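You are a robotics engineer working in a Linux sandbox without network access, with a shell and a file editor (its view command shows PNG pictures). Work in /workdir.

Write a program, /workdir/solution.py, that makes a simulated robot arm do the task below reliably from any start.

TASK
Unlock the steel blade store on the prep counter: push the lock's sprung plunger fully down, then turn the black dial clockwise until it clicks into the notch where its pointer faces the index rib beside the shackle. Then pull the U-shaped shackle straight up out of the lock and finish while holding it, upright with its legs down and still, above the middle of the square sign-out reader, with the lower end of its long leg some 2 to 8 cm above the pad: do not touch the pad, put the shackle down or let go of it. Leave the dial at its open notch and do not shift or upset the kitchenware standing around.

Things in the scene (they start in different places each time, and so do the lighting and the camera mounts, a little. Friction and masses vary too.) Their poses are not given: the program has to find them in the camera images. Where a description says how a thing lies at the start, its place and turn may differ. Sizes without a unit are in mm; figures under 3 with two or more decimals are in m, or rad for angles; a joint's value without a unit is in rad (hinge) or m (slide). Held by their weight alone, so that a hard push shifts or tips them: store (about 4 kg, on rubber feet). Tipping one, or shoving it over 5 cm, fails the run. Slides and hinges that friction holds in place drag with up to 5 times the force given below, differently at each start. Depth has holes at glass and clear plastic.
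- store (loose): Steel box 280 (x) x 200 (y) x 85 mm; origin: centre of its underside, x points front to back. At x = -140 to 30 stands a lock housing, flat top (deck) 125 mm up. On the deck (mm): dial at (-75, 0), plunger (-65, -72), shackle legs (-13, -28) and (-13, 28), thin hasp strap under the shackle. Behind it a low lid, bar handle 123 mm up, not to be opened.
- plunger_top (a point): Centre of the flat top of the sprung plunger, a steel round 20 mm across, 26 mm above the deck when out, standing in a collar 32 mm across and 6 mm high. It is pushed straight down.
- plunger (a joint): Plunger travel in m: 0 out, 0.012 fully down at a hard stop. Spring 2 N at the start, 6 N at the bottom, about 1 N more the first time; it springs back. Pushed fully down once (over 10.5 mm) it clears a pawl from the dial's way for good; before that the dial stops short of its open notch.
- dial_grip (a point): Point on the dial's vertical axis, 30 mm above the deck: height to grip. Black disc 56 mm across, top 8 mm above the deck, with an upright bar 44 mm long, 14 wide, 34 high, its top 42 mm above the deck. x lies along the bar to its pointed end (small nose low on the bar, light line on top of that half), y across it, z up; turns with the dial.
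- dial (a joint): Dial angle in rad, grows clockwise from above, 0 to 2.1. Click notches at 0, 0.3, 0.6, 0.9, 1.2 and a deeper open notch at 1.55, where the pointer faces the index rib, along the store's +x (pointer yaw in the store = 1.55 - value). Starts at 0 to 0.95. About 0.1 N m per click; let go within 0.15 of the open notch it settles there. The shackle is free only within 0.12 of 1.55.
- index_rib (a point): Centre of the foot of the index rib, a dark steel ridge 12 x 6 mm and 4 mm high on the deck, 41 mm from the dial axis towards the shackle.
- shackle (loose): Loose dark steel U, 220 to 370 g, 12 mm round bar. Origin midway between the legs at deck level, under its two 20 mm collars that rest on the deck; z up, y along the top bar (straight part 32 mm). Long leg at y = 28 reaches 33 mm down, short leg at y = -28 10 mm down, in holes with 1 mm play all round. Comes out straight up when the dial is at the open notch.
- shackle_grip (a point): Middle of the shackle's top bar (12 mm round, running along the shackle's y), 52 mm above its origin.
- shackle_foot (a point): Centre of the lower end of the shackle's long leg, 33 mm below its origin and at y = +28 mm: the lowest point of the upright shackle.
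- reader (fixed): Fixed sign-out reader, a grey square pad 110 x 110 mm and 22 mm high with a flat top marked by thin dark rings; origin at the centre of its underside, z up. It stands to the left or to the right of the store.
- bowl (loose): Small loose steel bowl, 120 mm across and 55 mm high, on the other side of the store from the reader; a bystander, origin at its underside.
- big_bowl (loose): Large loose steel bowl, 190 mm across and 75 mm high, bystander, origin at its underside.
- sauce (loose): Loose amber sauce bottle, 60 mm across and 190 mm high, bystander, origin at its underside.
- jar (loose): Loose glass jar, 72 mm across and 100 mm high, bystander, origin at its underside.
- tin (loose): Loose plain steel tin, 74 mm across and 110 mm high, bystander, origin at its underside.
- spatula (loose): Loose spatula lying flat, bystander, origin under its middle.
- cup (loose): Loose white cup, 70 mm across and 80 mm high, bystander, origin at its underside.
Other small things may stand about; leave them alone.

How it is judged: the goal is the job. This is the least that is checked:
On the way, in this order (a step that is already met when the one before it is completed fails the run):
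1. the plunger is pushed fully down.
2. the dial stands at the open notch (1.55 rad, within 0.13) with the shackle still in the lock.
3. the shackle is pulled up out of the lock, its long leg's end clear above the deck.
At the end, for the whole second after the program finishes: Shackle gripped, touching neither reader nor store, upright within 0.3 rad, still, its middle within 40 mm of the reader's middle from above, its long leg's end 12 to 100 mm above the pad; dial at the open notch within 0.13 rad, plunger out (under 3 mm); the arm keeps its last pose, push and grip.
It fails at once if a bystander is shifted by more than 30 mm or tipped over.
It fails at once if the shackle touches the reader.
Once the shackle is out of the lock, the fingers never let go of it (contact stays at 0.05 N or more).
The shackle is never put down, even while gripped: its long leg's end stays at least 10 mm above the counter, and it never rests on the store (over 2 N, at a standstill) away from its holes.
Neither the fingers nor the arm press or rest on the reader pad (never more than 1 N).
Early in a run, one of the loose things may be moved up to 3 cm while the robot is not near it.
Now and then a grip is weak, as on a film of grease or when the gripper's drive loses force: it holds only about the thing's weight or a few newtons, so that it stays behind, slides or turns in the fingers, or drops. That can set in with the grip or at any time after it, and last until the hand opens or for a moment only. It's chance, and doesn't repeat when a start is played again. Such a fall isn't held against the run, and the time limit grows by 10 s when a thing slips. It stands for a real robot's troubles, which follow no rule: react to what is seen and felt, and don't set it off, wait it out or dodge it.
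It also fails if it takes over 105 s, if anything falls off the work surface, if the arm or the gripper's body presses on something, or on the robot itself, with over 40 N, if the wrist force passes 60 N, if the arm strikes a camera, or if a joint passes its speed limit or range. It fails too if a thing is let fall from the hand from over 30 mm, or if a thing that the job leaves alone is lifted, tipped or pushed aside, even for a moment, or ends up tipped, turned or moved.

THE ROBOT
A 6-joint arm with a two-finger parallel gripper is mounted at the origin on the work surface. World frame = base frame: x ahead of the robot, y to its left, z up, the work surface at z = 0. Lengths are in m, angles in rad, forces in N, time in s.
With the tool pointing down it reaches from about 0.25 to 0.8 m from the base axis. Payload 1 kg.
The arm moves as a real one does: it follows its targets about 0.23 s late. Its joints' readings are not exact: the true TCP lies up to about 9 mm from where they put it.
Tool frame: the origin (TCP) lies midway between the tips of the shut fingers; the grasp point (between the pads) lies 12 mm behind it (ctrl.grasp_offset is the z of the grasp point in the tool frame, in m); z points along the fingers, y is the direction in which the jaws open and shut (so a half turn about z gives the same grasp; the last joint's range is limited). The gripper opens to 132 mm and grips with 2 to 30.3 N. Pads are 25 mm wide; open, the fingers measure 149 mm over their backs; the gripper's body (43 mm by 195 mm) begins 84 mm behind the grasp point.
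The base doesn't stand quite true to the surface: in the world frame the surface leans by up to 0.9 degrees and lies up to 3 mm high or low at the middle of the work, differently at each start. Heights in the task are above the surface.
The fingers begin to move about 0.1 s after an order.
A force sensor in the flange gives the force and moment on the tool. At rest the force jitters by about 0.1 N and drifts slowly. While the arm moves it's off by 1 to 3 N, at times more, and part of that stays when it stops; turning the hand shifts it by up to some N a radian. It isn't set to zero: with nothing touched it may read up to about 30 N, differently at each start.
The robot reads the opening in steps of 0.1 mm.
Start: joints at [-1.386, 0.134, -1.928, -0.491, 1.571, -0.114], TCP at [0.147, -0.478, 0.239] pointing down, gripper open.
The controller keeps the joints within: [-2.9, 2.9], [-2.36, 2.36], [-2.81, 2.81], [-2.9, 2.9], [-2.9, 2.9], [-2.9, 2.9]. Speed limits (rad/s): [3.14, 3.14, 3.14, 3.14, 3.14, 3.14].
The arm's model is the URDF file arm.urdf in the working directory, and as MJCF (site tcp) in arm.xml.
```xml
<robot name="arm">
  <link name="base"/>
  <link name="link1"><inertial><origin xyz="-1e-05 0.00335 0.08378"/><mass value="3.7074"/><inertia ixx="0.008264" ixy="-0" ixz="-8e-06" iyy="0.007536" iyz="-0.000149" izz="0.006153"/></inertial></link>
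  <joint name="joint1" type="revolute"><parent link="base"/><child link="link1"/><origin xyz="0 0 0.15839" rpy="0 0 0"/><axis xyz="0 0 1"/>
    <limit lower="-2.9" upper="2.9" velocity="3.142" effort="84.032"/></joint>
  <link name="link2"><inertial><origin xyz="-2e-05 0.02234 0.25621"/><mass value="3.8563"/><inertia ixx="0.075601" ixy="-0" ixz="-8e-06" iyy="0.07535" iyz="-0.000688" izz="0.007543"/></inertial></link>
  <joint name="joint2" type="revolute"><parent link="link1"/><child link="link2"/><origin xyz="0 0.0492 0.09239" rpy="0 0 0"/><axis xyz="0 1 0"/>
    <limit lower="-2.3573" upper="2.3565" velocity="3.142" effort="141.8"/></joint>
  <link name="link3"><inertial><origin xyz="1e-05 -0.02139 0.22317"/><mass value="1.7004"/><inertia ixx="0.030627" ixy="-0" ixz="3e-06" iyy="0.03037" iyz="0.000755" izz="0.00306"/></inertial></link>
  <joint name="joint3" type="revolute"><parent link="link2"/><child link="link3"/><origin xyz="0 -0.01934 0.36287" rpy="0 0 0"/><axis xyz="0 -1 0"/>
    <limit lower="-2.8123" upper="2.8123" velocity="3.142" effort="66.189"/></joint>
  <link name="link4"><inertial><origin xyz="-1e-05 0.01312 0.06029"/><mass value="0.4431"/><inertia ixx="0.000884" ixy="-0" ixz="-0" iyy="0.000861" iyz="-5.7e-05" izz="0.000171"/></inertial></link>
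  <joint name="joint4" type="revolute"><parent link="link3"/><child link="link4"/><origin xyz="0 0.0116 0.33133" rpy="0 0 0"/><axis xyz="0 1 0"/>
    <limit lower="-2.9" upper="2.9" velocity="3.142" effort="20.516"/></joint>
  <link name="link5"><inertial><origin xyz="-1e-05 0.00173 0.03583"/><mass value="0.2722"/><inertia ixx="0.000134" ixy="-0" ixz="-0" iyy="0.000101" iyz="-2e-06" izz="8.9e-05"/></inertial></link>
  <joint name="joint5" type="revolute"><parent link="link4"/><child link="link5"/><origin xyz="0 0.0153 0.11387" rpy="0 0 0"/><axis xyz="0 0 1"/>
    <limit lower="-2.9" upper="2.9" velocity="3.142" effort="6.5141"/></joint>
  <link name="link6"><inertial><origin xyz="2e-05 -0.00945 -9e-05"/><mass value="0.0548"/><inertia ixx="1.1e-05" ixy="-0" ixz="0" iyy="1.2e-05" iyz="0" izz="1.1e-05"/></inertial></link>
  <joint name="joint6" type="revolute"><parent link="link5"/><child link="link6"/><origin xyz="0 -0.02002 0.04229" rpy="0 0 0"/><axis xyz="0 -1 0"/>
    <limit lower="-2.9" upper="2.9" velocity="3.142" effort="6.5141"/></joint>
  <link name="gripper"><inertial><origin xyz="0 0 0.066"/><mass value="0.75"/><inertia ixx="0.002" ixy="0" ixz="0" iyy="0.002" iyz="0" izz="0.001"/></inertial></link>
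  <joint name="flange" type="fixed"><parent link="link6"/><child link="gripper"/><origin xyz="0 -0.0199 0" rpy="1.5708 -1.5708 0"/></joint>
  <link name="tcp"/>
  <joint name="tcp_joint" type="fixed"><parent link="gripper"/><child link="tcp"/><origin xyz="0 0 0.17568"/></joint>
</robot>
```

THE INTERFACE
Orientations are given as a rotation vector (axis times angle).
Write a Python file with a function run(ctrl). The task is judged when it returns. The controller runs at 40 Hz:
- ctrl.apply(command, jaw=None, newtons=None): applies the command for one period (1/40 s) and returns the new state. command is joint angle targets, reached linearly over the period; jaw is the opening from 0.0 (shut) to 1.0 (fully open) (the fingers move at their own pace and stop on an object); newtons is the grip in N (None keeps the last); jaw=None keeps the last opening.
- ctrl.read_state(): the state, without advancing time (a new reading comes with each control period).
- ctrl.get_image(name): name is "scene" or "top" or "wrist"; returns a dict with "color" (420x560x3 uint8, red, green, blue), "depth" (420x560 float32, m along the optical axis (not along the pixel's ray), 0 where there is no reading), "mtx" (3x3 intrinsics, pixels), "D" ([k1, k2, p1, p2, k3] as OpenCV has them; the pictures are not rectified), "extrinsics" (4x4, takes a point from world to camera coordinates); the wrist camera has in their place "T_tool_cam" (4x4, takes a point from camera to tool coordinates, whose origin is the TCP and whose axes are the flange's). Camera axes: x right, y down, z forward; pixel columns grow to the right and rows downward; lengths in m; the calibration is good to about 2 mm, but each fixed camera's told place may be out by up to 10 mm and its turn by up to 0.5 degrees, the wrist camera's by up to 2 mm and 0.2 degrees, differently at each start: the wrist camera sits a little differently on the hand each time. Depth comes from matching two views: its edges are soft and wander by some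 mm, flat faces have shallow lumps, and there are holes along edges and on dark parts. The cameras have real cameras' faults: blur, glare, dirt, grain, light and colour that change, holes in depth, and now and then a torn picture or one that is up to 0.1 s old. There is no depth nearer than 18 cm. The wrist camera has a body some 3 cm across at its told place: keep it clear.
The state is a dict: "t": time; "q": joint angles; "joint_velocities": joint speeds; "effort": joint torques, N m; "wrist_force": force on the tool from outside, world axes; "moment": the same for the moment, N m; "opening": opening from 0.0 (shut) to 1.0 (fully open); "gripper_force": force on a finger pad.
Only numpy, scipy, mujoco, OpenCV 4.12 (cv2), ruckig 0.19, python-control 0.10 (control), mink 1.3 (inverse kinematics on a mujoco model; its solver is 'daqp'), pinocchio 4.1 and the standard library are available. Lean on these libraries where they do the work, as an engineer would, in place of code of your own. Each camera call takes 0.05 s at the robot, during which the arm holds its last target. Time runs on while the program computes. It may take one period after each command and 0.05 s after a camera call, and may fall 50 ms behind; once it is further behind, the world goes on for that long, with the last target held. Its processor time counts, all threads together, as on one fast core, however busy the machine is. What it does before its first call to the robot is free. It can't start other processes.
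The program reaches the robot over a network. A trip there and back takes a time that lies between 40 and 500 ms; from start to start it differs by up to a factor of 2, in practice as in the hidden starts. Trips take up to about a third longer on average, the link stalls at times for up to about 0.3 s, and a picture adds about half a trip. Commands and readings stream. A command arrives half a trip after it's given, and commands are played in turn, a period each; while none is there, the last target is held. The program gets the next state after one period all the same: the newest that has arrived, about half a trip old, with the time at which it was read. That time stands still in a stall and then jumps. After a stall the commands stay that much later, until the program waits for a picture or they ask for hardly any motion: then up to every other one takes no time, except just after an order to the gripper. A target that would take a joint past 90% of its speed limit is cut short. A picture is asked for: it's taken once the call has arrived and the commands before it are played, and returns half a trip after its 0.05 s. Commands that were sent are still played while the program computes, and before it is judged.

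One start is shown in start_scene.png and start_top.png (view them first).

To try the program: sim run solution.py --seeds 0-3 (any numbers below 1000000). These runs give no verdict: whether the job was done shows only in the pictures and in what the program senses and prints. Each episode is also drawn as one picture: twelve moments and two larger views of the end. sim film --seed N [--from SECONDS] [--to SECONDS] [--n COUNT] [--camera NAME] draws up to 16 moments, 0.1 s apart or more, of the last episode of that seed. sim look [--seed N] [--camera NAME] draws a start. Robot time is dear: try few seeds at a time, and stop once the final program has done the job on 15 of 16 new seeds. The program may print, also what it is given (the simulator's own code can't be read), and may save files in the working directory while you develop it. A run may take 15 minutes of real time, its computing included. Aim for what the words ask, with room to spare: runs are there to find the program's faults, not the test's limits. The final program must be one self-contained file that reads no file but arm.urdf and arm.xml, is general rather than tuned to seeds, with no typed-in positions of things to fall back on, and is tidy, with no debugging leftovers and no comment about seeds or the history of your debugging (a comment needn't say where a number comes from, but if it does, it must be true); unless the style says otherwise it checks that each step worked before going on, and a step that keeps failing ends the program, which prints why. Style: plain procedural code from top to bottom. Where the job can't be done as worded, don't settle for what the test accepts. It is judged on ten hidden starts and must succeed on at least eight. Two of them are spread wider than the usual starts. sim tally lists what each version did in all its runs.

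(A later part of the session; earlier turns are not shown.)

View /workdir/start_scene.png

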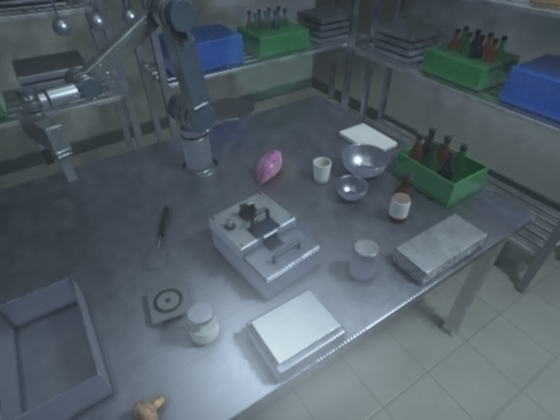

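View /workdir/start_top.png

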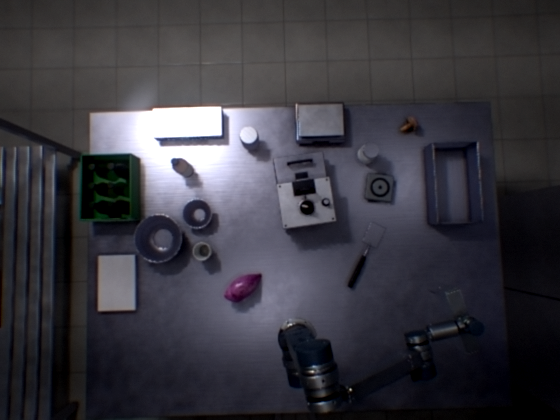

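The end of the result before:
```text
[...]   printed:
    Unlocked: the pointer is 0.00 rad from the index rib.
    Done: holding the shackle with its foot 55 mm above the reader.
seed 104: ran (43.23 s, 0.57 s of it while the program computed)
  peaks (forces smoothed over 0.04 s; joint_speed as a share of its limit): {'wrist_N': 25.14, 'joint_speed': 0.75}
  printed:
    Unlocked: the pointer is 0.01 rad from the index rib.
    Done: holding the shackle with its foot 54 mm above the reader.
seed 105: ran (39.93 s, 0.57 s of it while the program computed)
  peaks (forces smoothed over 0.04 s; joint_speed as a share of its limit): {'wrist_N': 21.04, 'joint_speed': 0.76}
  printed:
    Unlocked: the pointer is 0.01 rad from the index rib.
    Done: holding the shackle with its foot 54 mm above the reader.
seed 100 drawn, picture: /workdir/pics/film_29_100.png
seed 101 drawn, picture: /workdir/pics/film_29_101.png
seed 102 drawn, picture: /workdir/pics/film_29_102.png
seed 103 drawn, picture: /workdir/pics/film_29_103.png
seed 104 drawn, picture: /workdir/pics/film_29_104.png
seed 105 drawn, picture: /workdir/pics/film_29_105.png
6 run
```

```bash
cd /workdir; cat > ends.py <<'E'
import cv2,sys,numpy as np
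ims=[]
for f in sys.argv[1:]:
    i=cv2.imread(f); e=np.hstack([i[450:675,900:], cv2.resize(i[675:],(600,225))]); top=cv2.resize(i[675:,600:],(300,225))
    a=np.hstack([cv2.resize(i[0:225,0:300],(400,300)),cv2.resize(i[450:675,900:],(400,300)),cv2.resize(i[675:],(800,300))]); cv2.putText(a,f[-7:-4],(5,290),0,.7,(0,255,255),2); ims.append(a)
cv2.imwrite('m.png',np.vstack(ims))
E
python ends.py pics/film_29_10*.png
```

View /workdir/m.png

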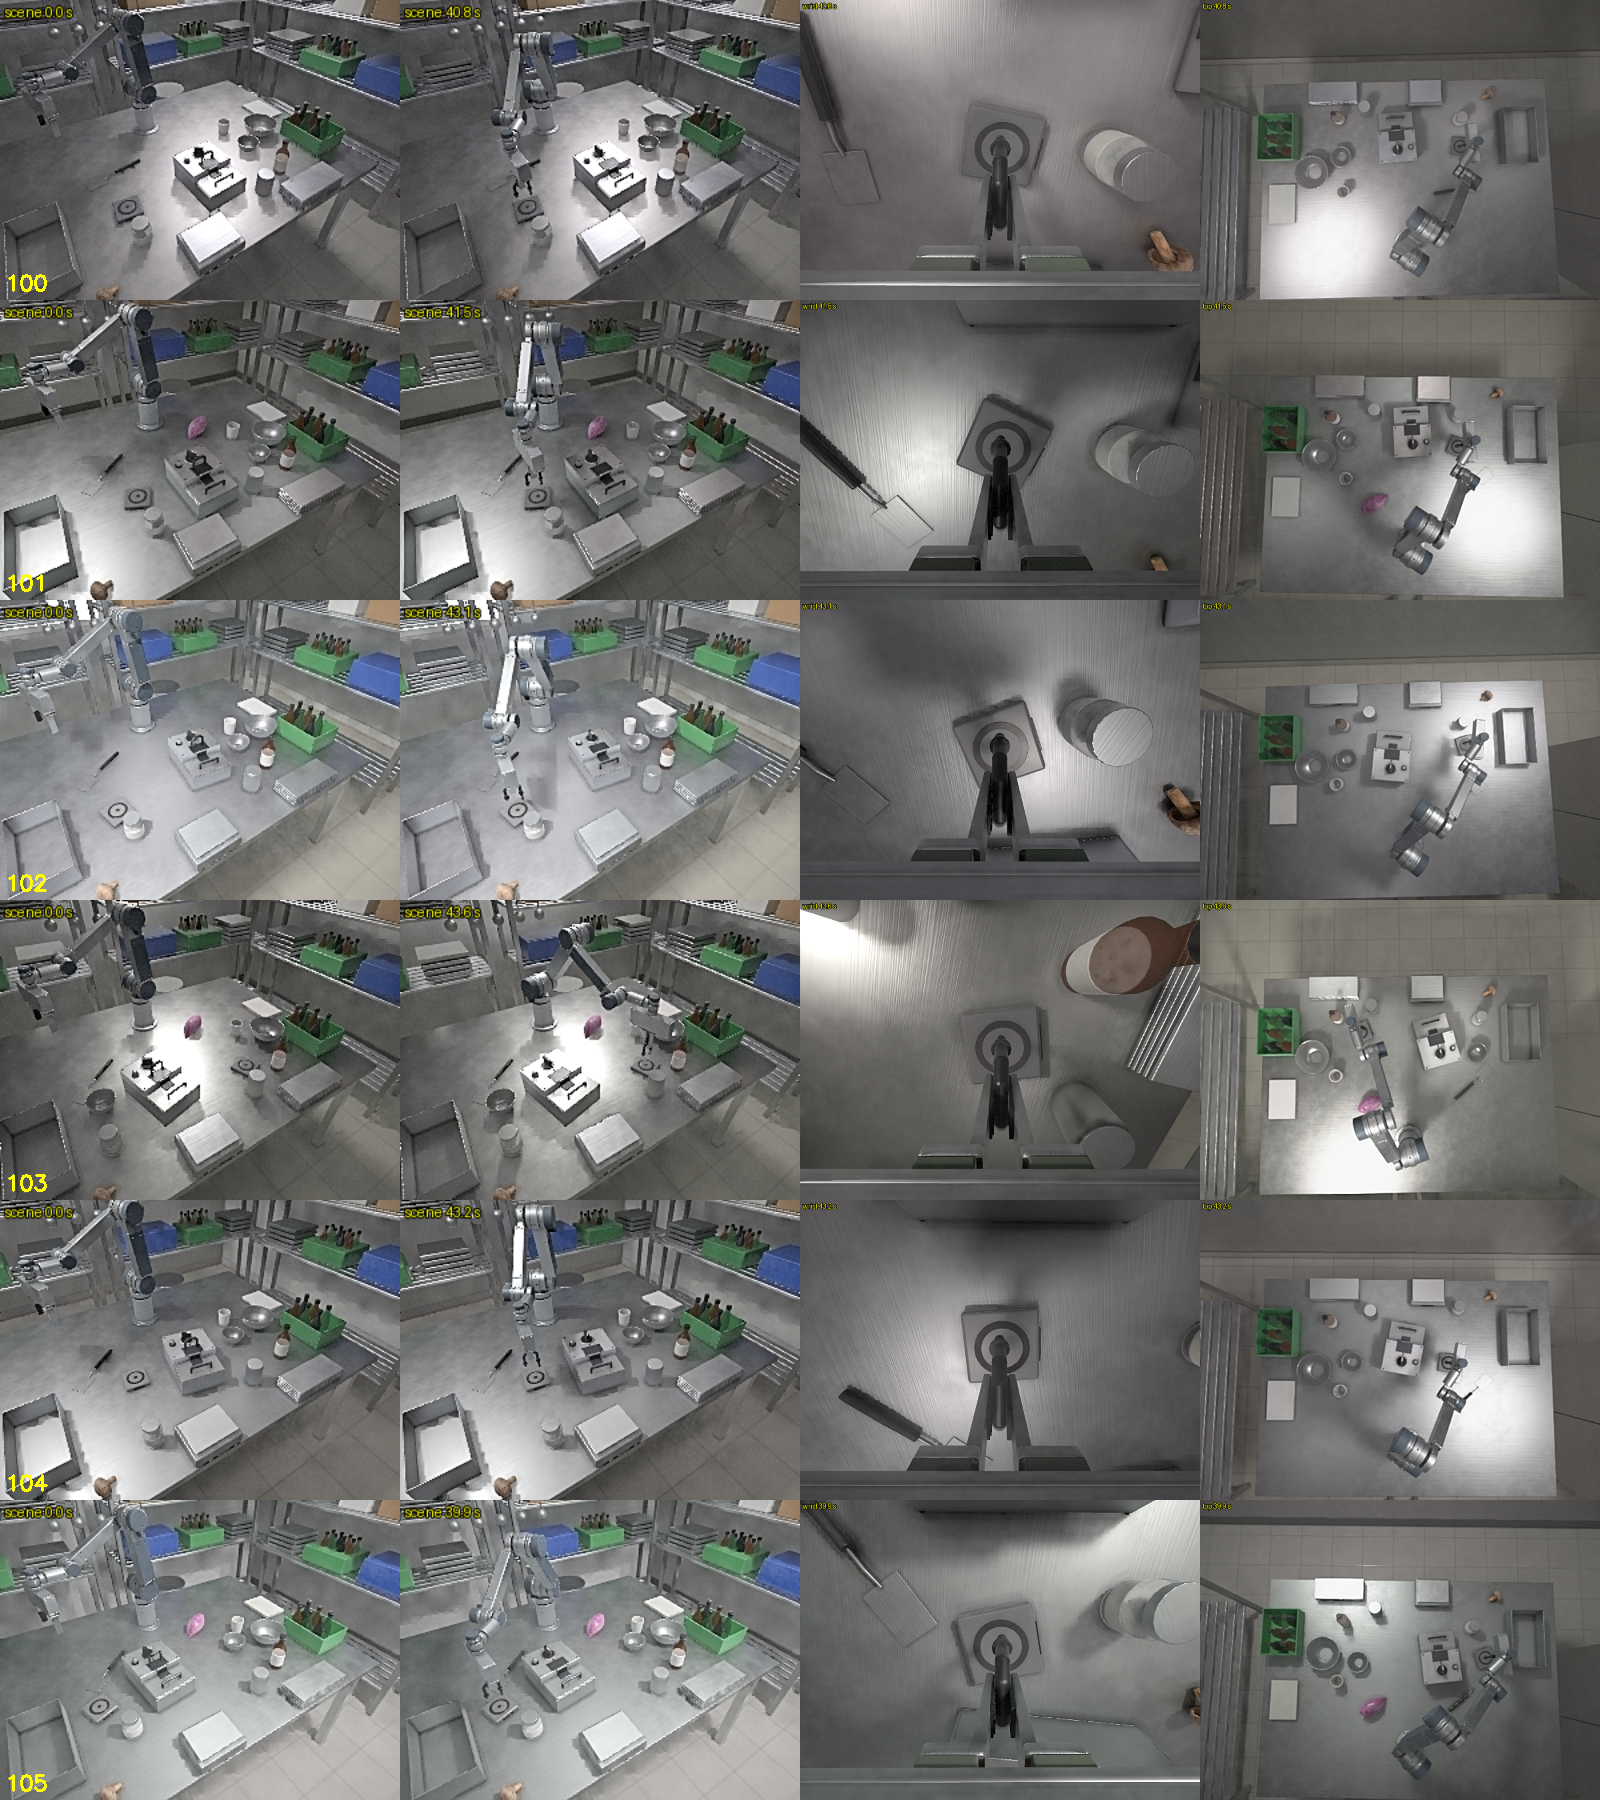

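```bash
cd /workdir; sim run solution.py --seeds 106-110;  sim run solution.py --seeds 111-115
```

```text
seed 106: ran (40.04 s, 0.58 s of it while the program computed)
  peaks (forces smoothed over 0.04 s; joint_speed as a share of its limit): {'wrist_N': 22.21, 'joint_speed': 0.76}
  printed:
    Unlocked: the pointer is 0.00 rad from the index rib.
    Done: holding the shackle with its foot 54 mm above the reader.
seed 107: ran (40.85 s, 0.57 s of it while the program computed)
  peaks (forces smoothed over 0.04 s; joint_speed as a share of its limit): {'wrist_N': 20.89, 'joint_speed': 0.76}
  printed:
    Unlocked: the pointer is 0.01 rad from the index rib.
    Done: holding the shackle with its foot 55 mm above the reader.
seed 108: ran (39.4 s, 0.57 s of it while the program computed)
  peaks (forces smoothed over 0.04 s; joint_speed as a share of its limit): {'wrist_N': 21.35, 'joint_speed': 0.75}
  printed:
    Unlocked: the pointer is 0.01 rad from the index rib.
    Done: holding the shackle with its foot 54 mm above the reader.
seed 109: ran (41.68 s, 0.57 s of it while the program computed)
  peaks (forces smoothed over 0.04 s; joint_speed as a share of its limit): {'wrist_N': 21.57, 'joint_speed': 0.75}
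  printed:
    Unlocked: the pointer is 0.00 rad from the index rib.
    Done: holding the shackle with its foot 55 mm above the reader.
seed 110: ran (42.48 s, 0.58 s of it while the program computed)
  peaks (forces smoothed over 0.04 s; joint_speed as a share of its limit): {'wrist_N': 23.37, 'joint_speed': 0.76}
  printed:
    Unlocked: the pointer is 0.01 rad from the index rib.
    Done: holding the shackle with its foot 54 mm above the reader.
seed 106 drawn, picture: /workdir/pics/film_34_106.png
seed 107 drawn, picture: /workdir/pics/film_34_107.png
seed 108 drawn, picture: /workdir/pics/film_34_108.png
seed 109 drawn, picture: /workdir/pics/film_34_109.png
seed 110 drawn, picture: /workdir/pics/film_34_110.png
5 run
seed 111: ran (42.2 s, 0.58 s of it while the program computed)
  peaks (forces smoothed over 0.04 s; joint_speed as a share of its limit): {'wrist_N': 21.73, 'joint_speed': 0.75}
  printed:
    Unlocked: the pointer is 0.01 rad from the index rib.
    Done: holding the shackle with its foot 55 mm above the reader.
seed 112: ran (45.5 s, 0.59 s of it while the program computed)
  peaks (forces smoothed over 0.04 s; joint_speed as a share of its limit): {'wrist_N': 29.3, 'joint_speed': 0.76}
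  printed:
    Unlocked: the pointer is 0.00 rad from the index rib.
    Done: holding the shackle with its foot 55 mm above the reader.
seed 113: ran (40.39 s, 0.55 s of it while the program computed)
  peaks (forces smoothed over 0.04 s; joint_speed as a share of its limit): {'wrist_N': 22.64, 'joint_speed': 0.76}
  printed:
    Unlocked: the pointer is 0.00 rad from the index rib.
    Done: holding the shackle with its foot 51 mm above the reader.
seed 114: ran (41.99 s, 0.59 s of it while the program computed)
  peaks (forces smoothed over 0.04 s; joint_speed as a share of its limit): {'wrist_N': 23.66, 'joint_speed': 0.76}
  printed:
    Unlocked: the pointer is 0.00 rad from the index rib.
    Done: holding the shackle with its foot 55 mm above the reader.
seed 115: ran (42.92 s, 0.58 s of it while the program computed)
  peaks (forces smoothed over 0.04 s; joint_speed as a share of its limit): {'wrist_N': 20.71, 'joint_speed': 0.76}
  printed:
    Unlocked: the pointer is 0.02 rad from the index rib.
    Done: holding the shackle with its foot 54 mm above the reader.
seed 111 drawn, picture: /workdir/pics/film_39_111.png
seed 112 drawn, picture: /workdir/pics/film_39_112.png
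seed 113 drawn, picture: /workdir/pics/film_39_113.png
seed 114 drawn, picture: /workdir/pics/film_39_114.png
seed 115 drawn, picture: /workdir/pics/film_39_115.png
5 run
```

```bash
cd /workdir; python ends.py pics/film_34_*.png; cp m.png m1.png; python ends.py pics/film_39_*.png; sim tally; sed -n 1,62p solution.py; awk 'length>115' solution.py
```

View /workdir/m1.png

View /workdir/m.png

```text
version 1, cap0.py: 1 runs, on seeds 0; peak wrist force 0 N, highest fall 0 mm, largest shift of a thing to be left alone 0 mm
version 2, cap1.py: 4 runs, on seeds 0-3; peak wrist force 1 N, highest fall 0 mm, largest shift of a thing to be left alone 0 mm
version 3, dev.py: 3 runs, on seeds 0-2; peak wrist force 27 N, highest fall 0 mm, largest shift of a thing to be left alone 0 mm
version 4, dev.py: 8 runs, on seeds 3-10; peak wrist force 23 N, highest fall 0 mm, largest shift of a thing to be left alone 0 mm
version 5, dev.py: 3 runs, on seeds 11-13; peak wrist force 24 N, highest fall 169 mm, largest shift of a thing to be left alone 0 mm
version 6, dev.py: 1 runs, on seeds 14; peak wrist force 23 N, highest fall 17 mm, largest shift of a thing to be left alone 0 mm
version 7, dev.py: 3 runs, on seeds 15-17; peak wrist force 27 N, highest fall 166 mm, largest shift of a thing to be left alone 0 mm
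version 8, solution.py as it stands: 16 runs, on seeds 100-115; peak wrist force 29 N, highest fall 0 mm, largest shift of a thing to be left alone 0 mm
"""Unlock the blade store and hold its shackle above the sign-out reader.

Poses are 4x4 matrices in the world frame. The deck frame has the store's axes
and lies on the top of the lock housing. Lengths are in m.
"""
from itertools import product
from types import SimpleNamespace

import cv2
import mink
import mujoco
import numpy as np
import ruckig
from numpy.linalg import inv, norm
from scipy import ndimage
from scipy.optimize import least_squares
from scipy.spatial.transform import Rotation

DT = 1 / 40
JAW_SPAN = 0.132
GRIP_N = 30.0
TRIES = 3
TRAVEL_Z = 0.30
CARRY_Z = 0.26  # of the shackle's origin, so that its foot clears the tallest kitchenware
FOOT_OVER_PAD = 0.055
SWING_SPEEDS = np.array([1.2, 1.0, 1.2, 1.5, 1.5, 2.4])
DOWN = np.diag([1.0, -1.0, -1.0, 1.0])

# Heights above the counter, and the lock's parts in the deck frame.
DECK_Z = 0.125
READER_Z = 0.022
DIAL = np.array([-0.075, 0.0, 0.0])
PLUNGER_TOP = np.array([-0.065, -0.072, 0.026])
PLUNGER_TRAVEL = 0.012
SHACKLE = np.array([-0.013, 0.0, 0.0])
AT_NOTCH = 0.09  # largest angle between the pointer and the index rib that counts as open

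# The shackle, in its own frame.
BAR_Z = 0.052
FOOT_Z = -0.033
SHACKLE_SPINE = np.array(
    [[0, 0.028, z] for z in np.arange(-0.028, 0.045, 0.006)]
    + [[0, -0.028, z] for z in np.arange(-0.004, 0.045, 0.006)]
    + [[0, y, BAR_Z] for y in np.arange(-0.018, 0.019, 0.006)])

# Points on the gripper's body and on the wrist camera, in the tool frame.
HAND_POINTS = np.array(
    list(product((-0.022, 0.022), np.linspace(-0.098, 0.098, 11), (-0.09, -0.12, -0.15, -0.176)))
    + list(product((0.06, 0.1), (-0.02, 0.02), (-0.135, -0.175))))
WORK_MIDDLE = np.array([0.5, 0.0, 0.0])
SURVEY_CELL = 0.005
MAP_CELL = 0.003

cv2.setNumThreads(1)
MODEL = mujoco.MjModel.from_xml_path("arm.xml")
CONFIG = mink.Configuration(MODEL)
TCP_TASK = mink.FrameTask("tcp", "site", position_cost=1.0, orientation_cost=0.3)


class StepFailed(Exception):
    """A step could not be done; the message says why."""
```

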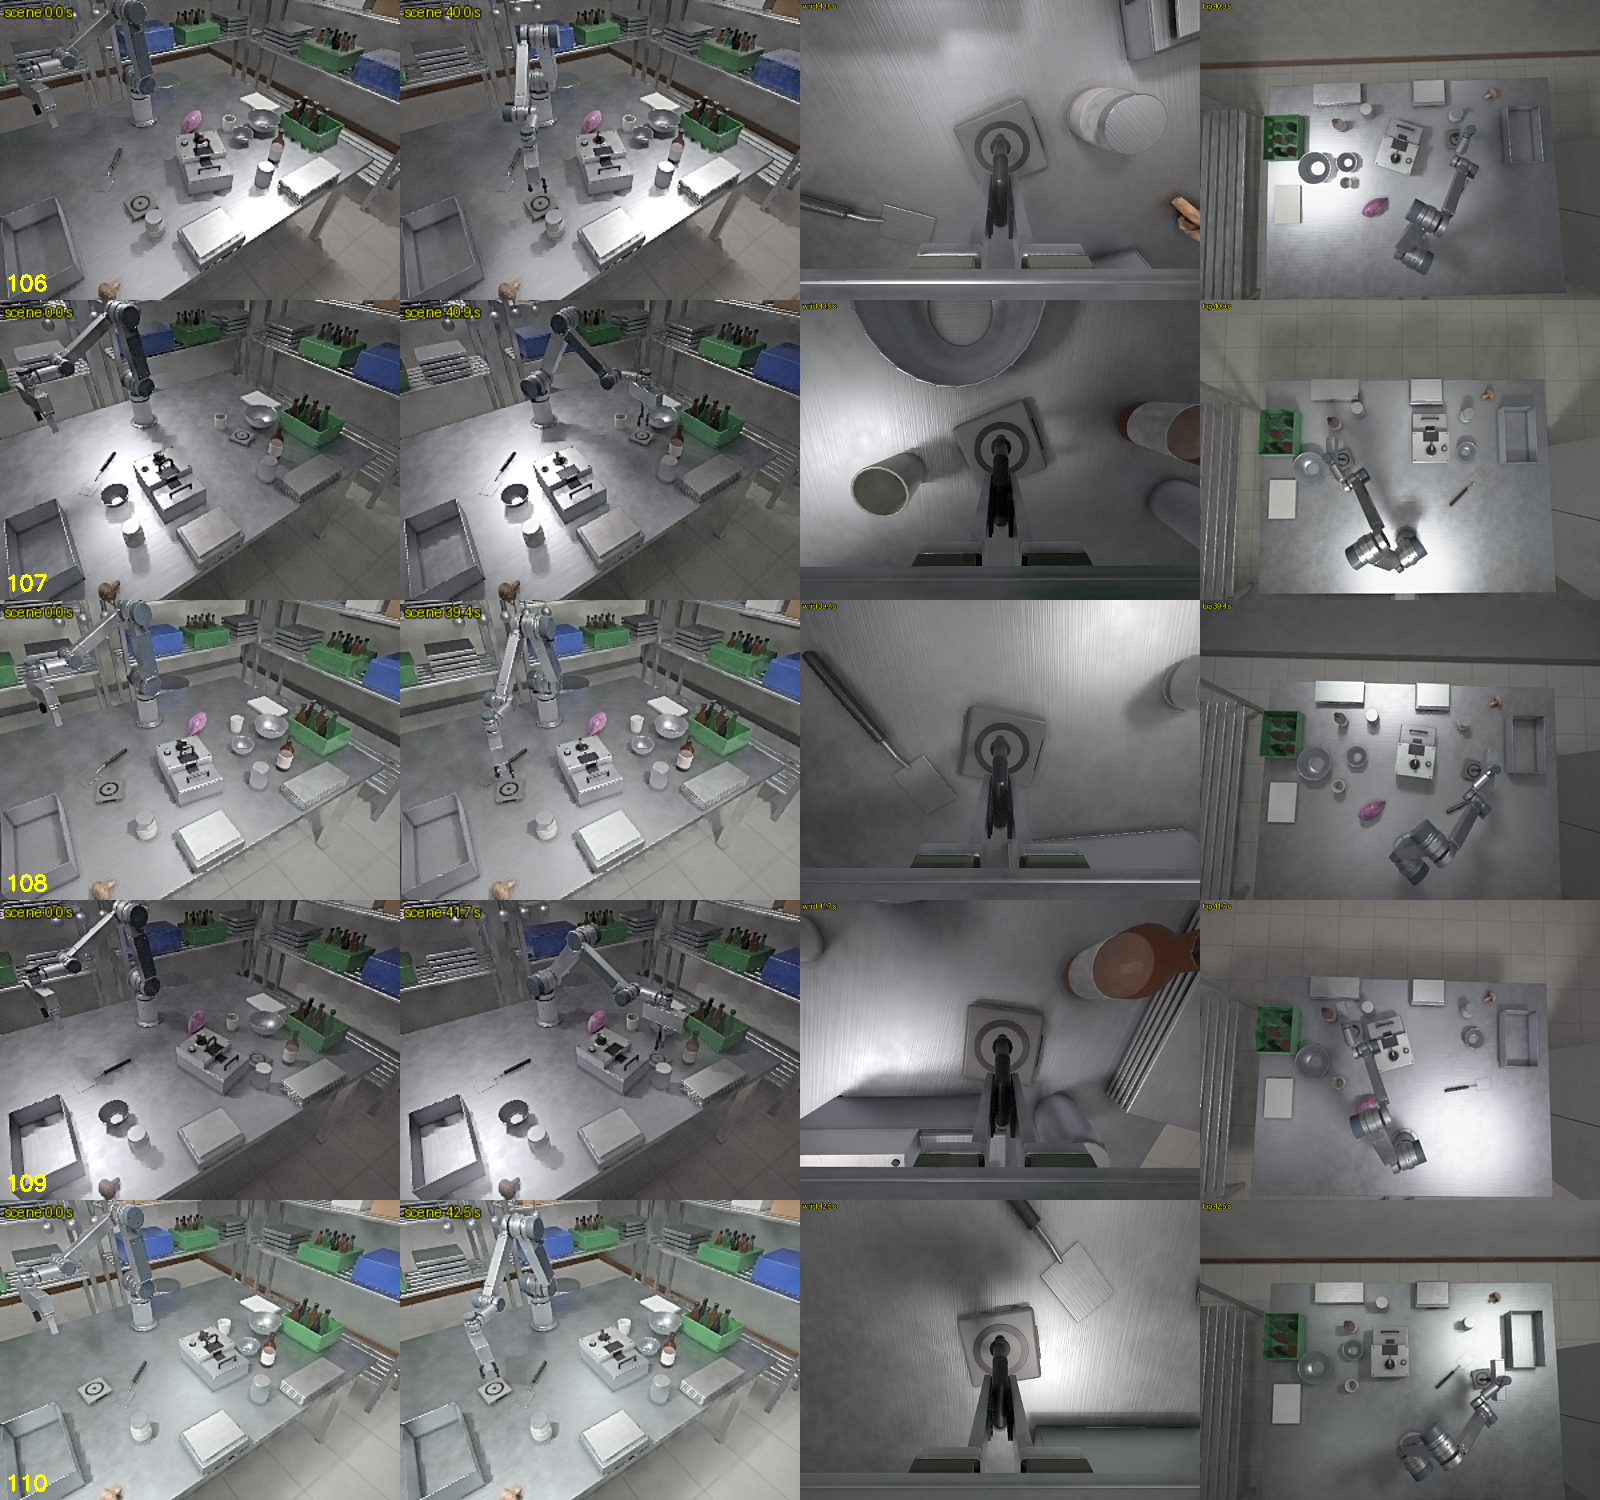

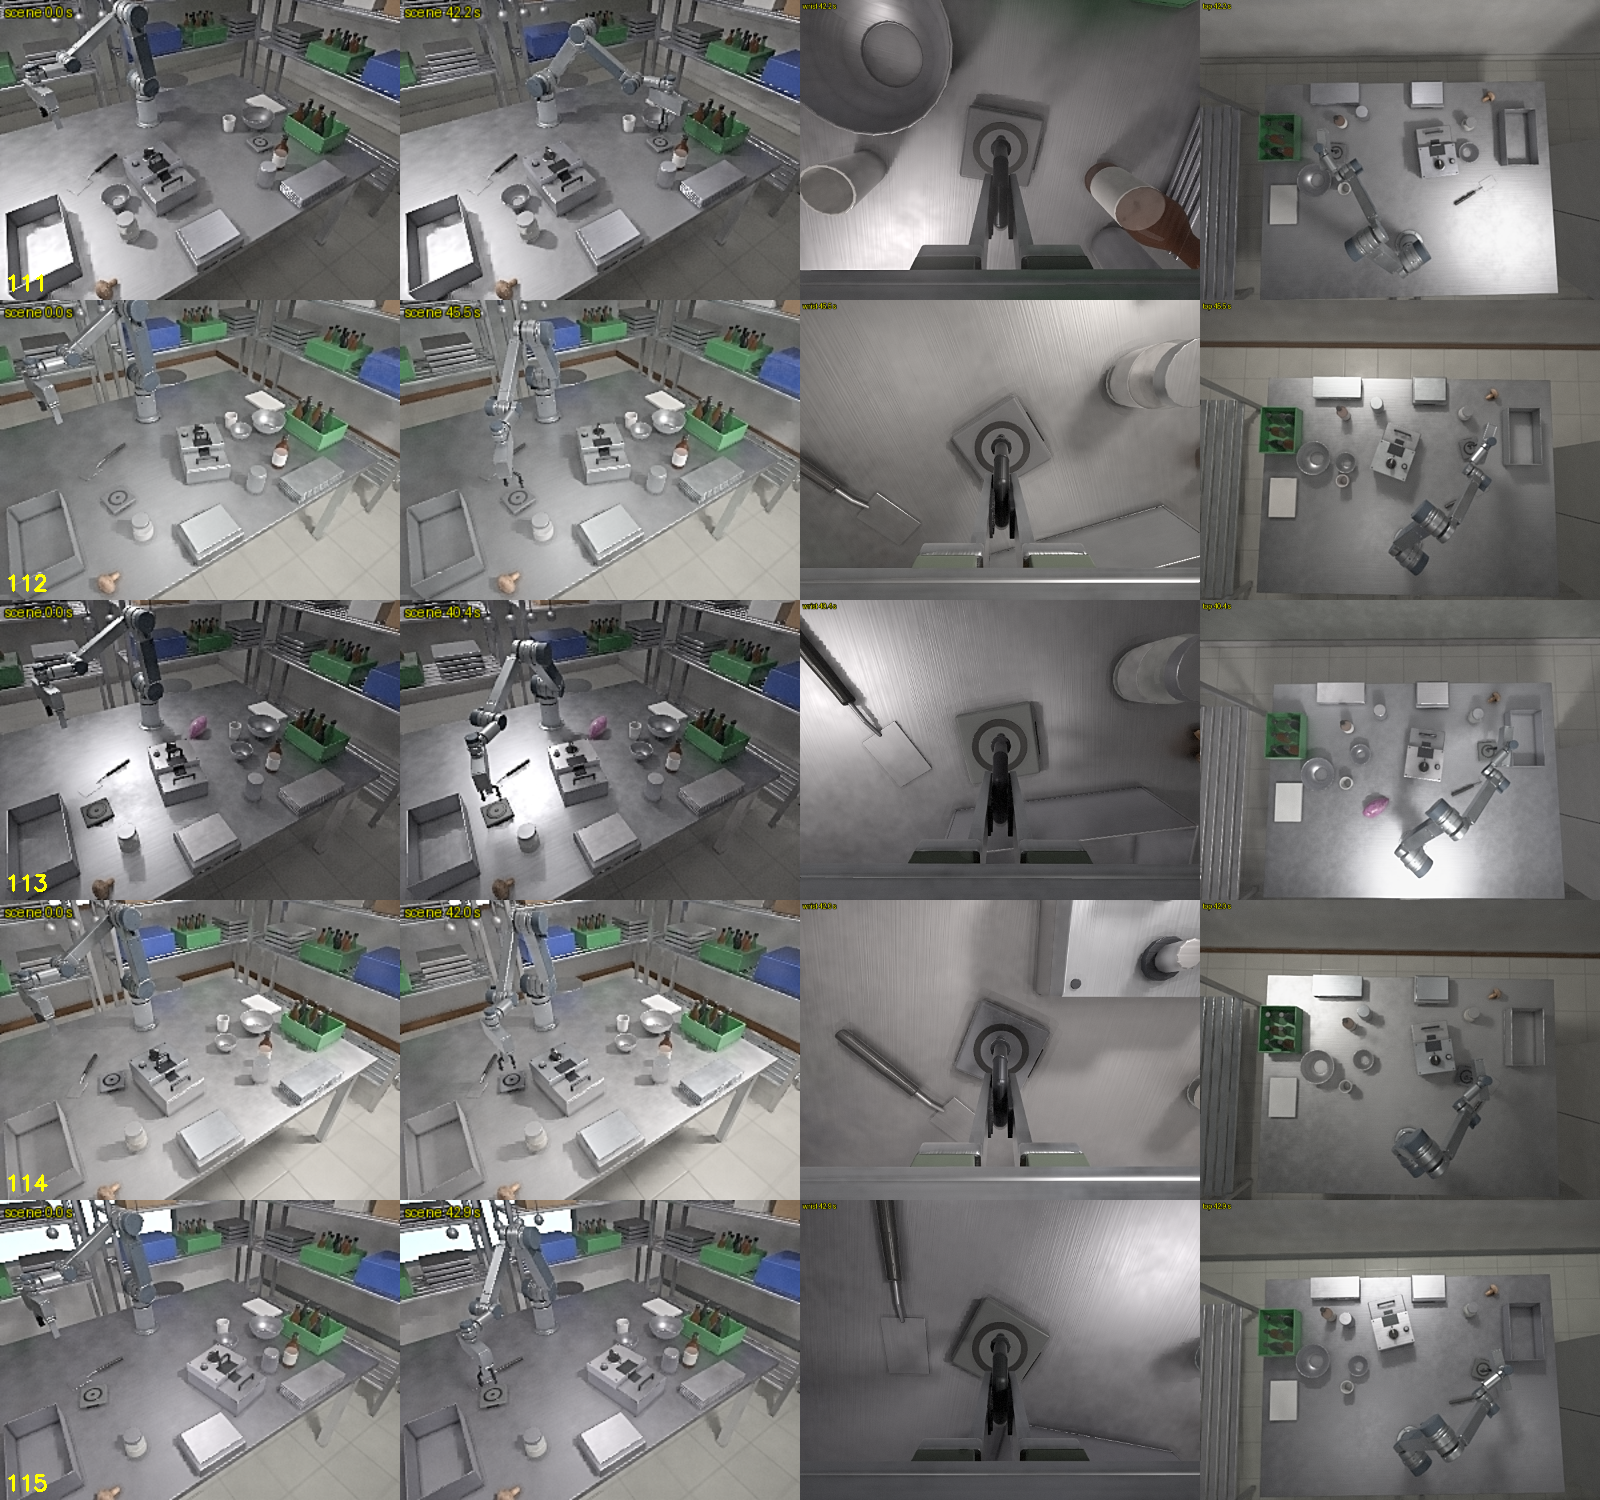

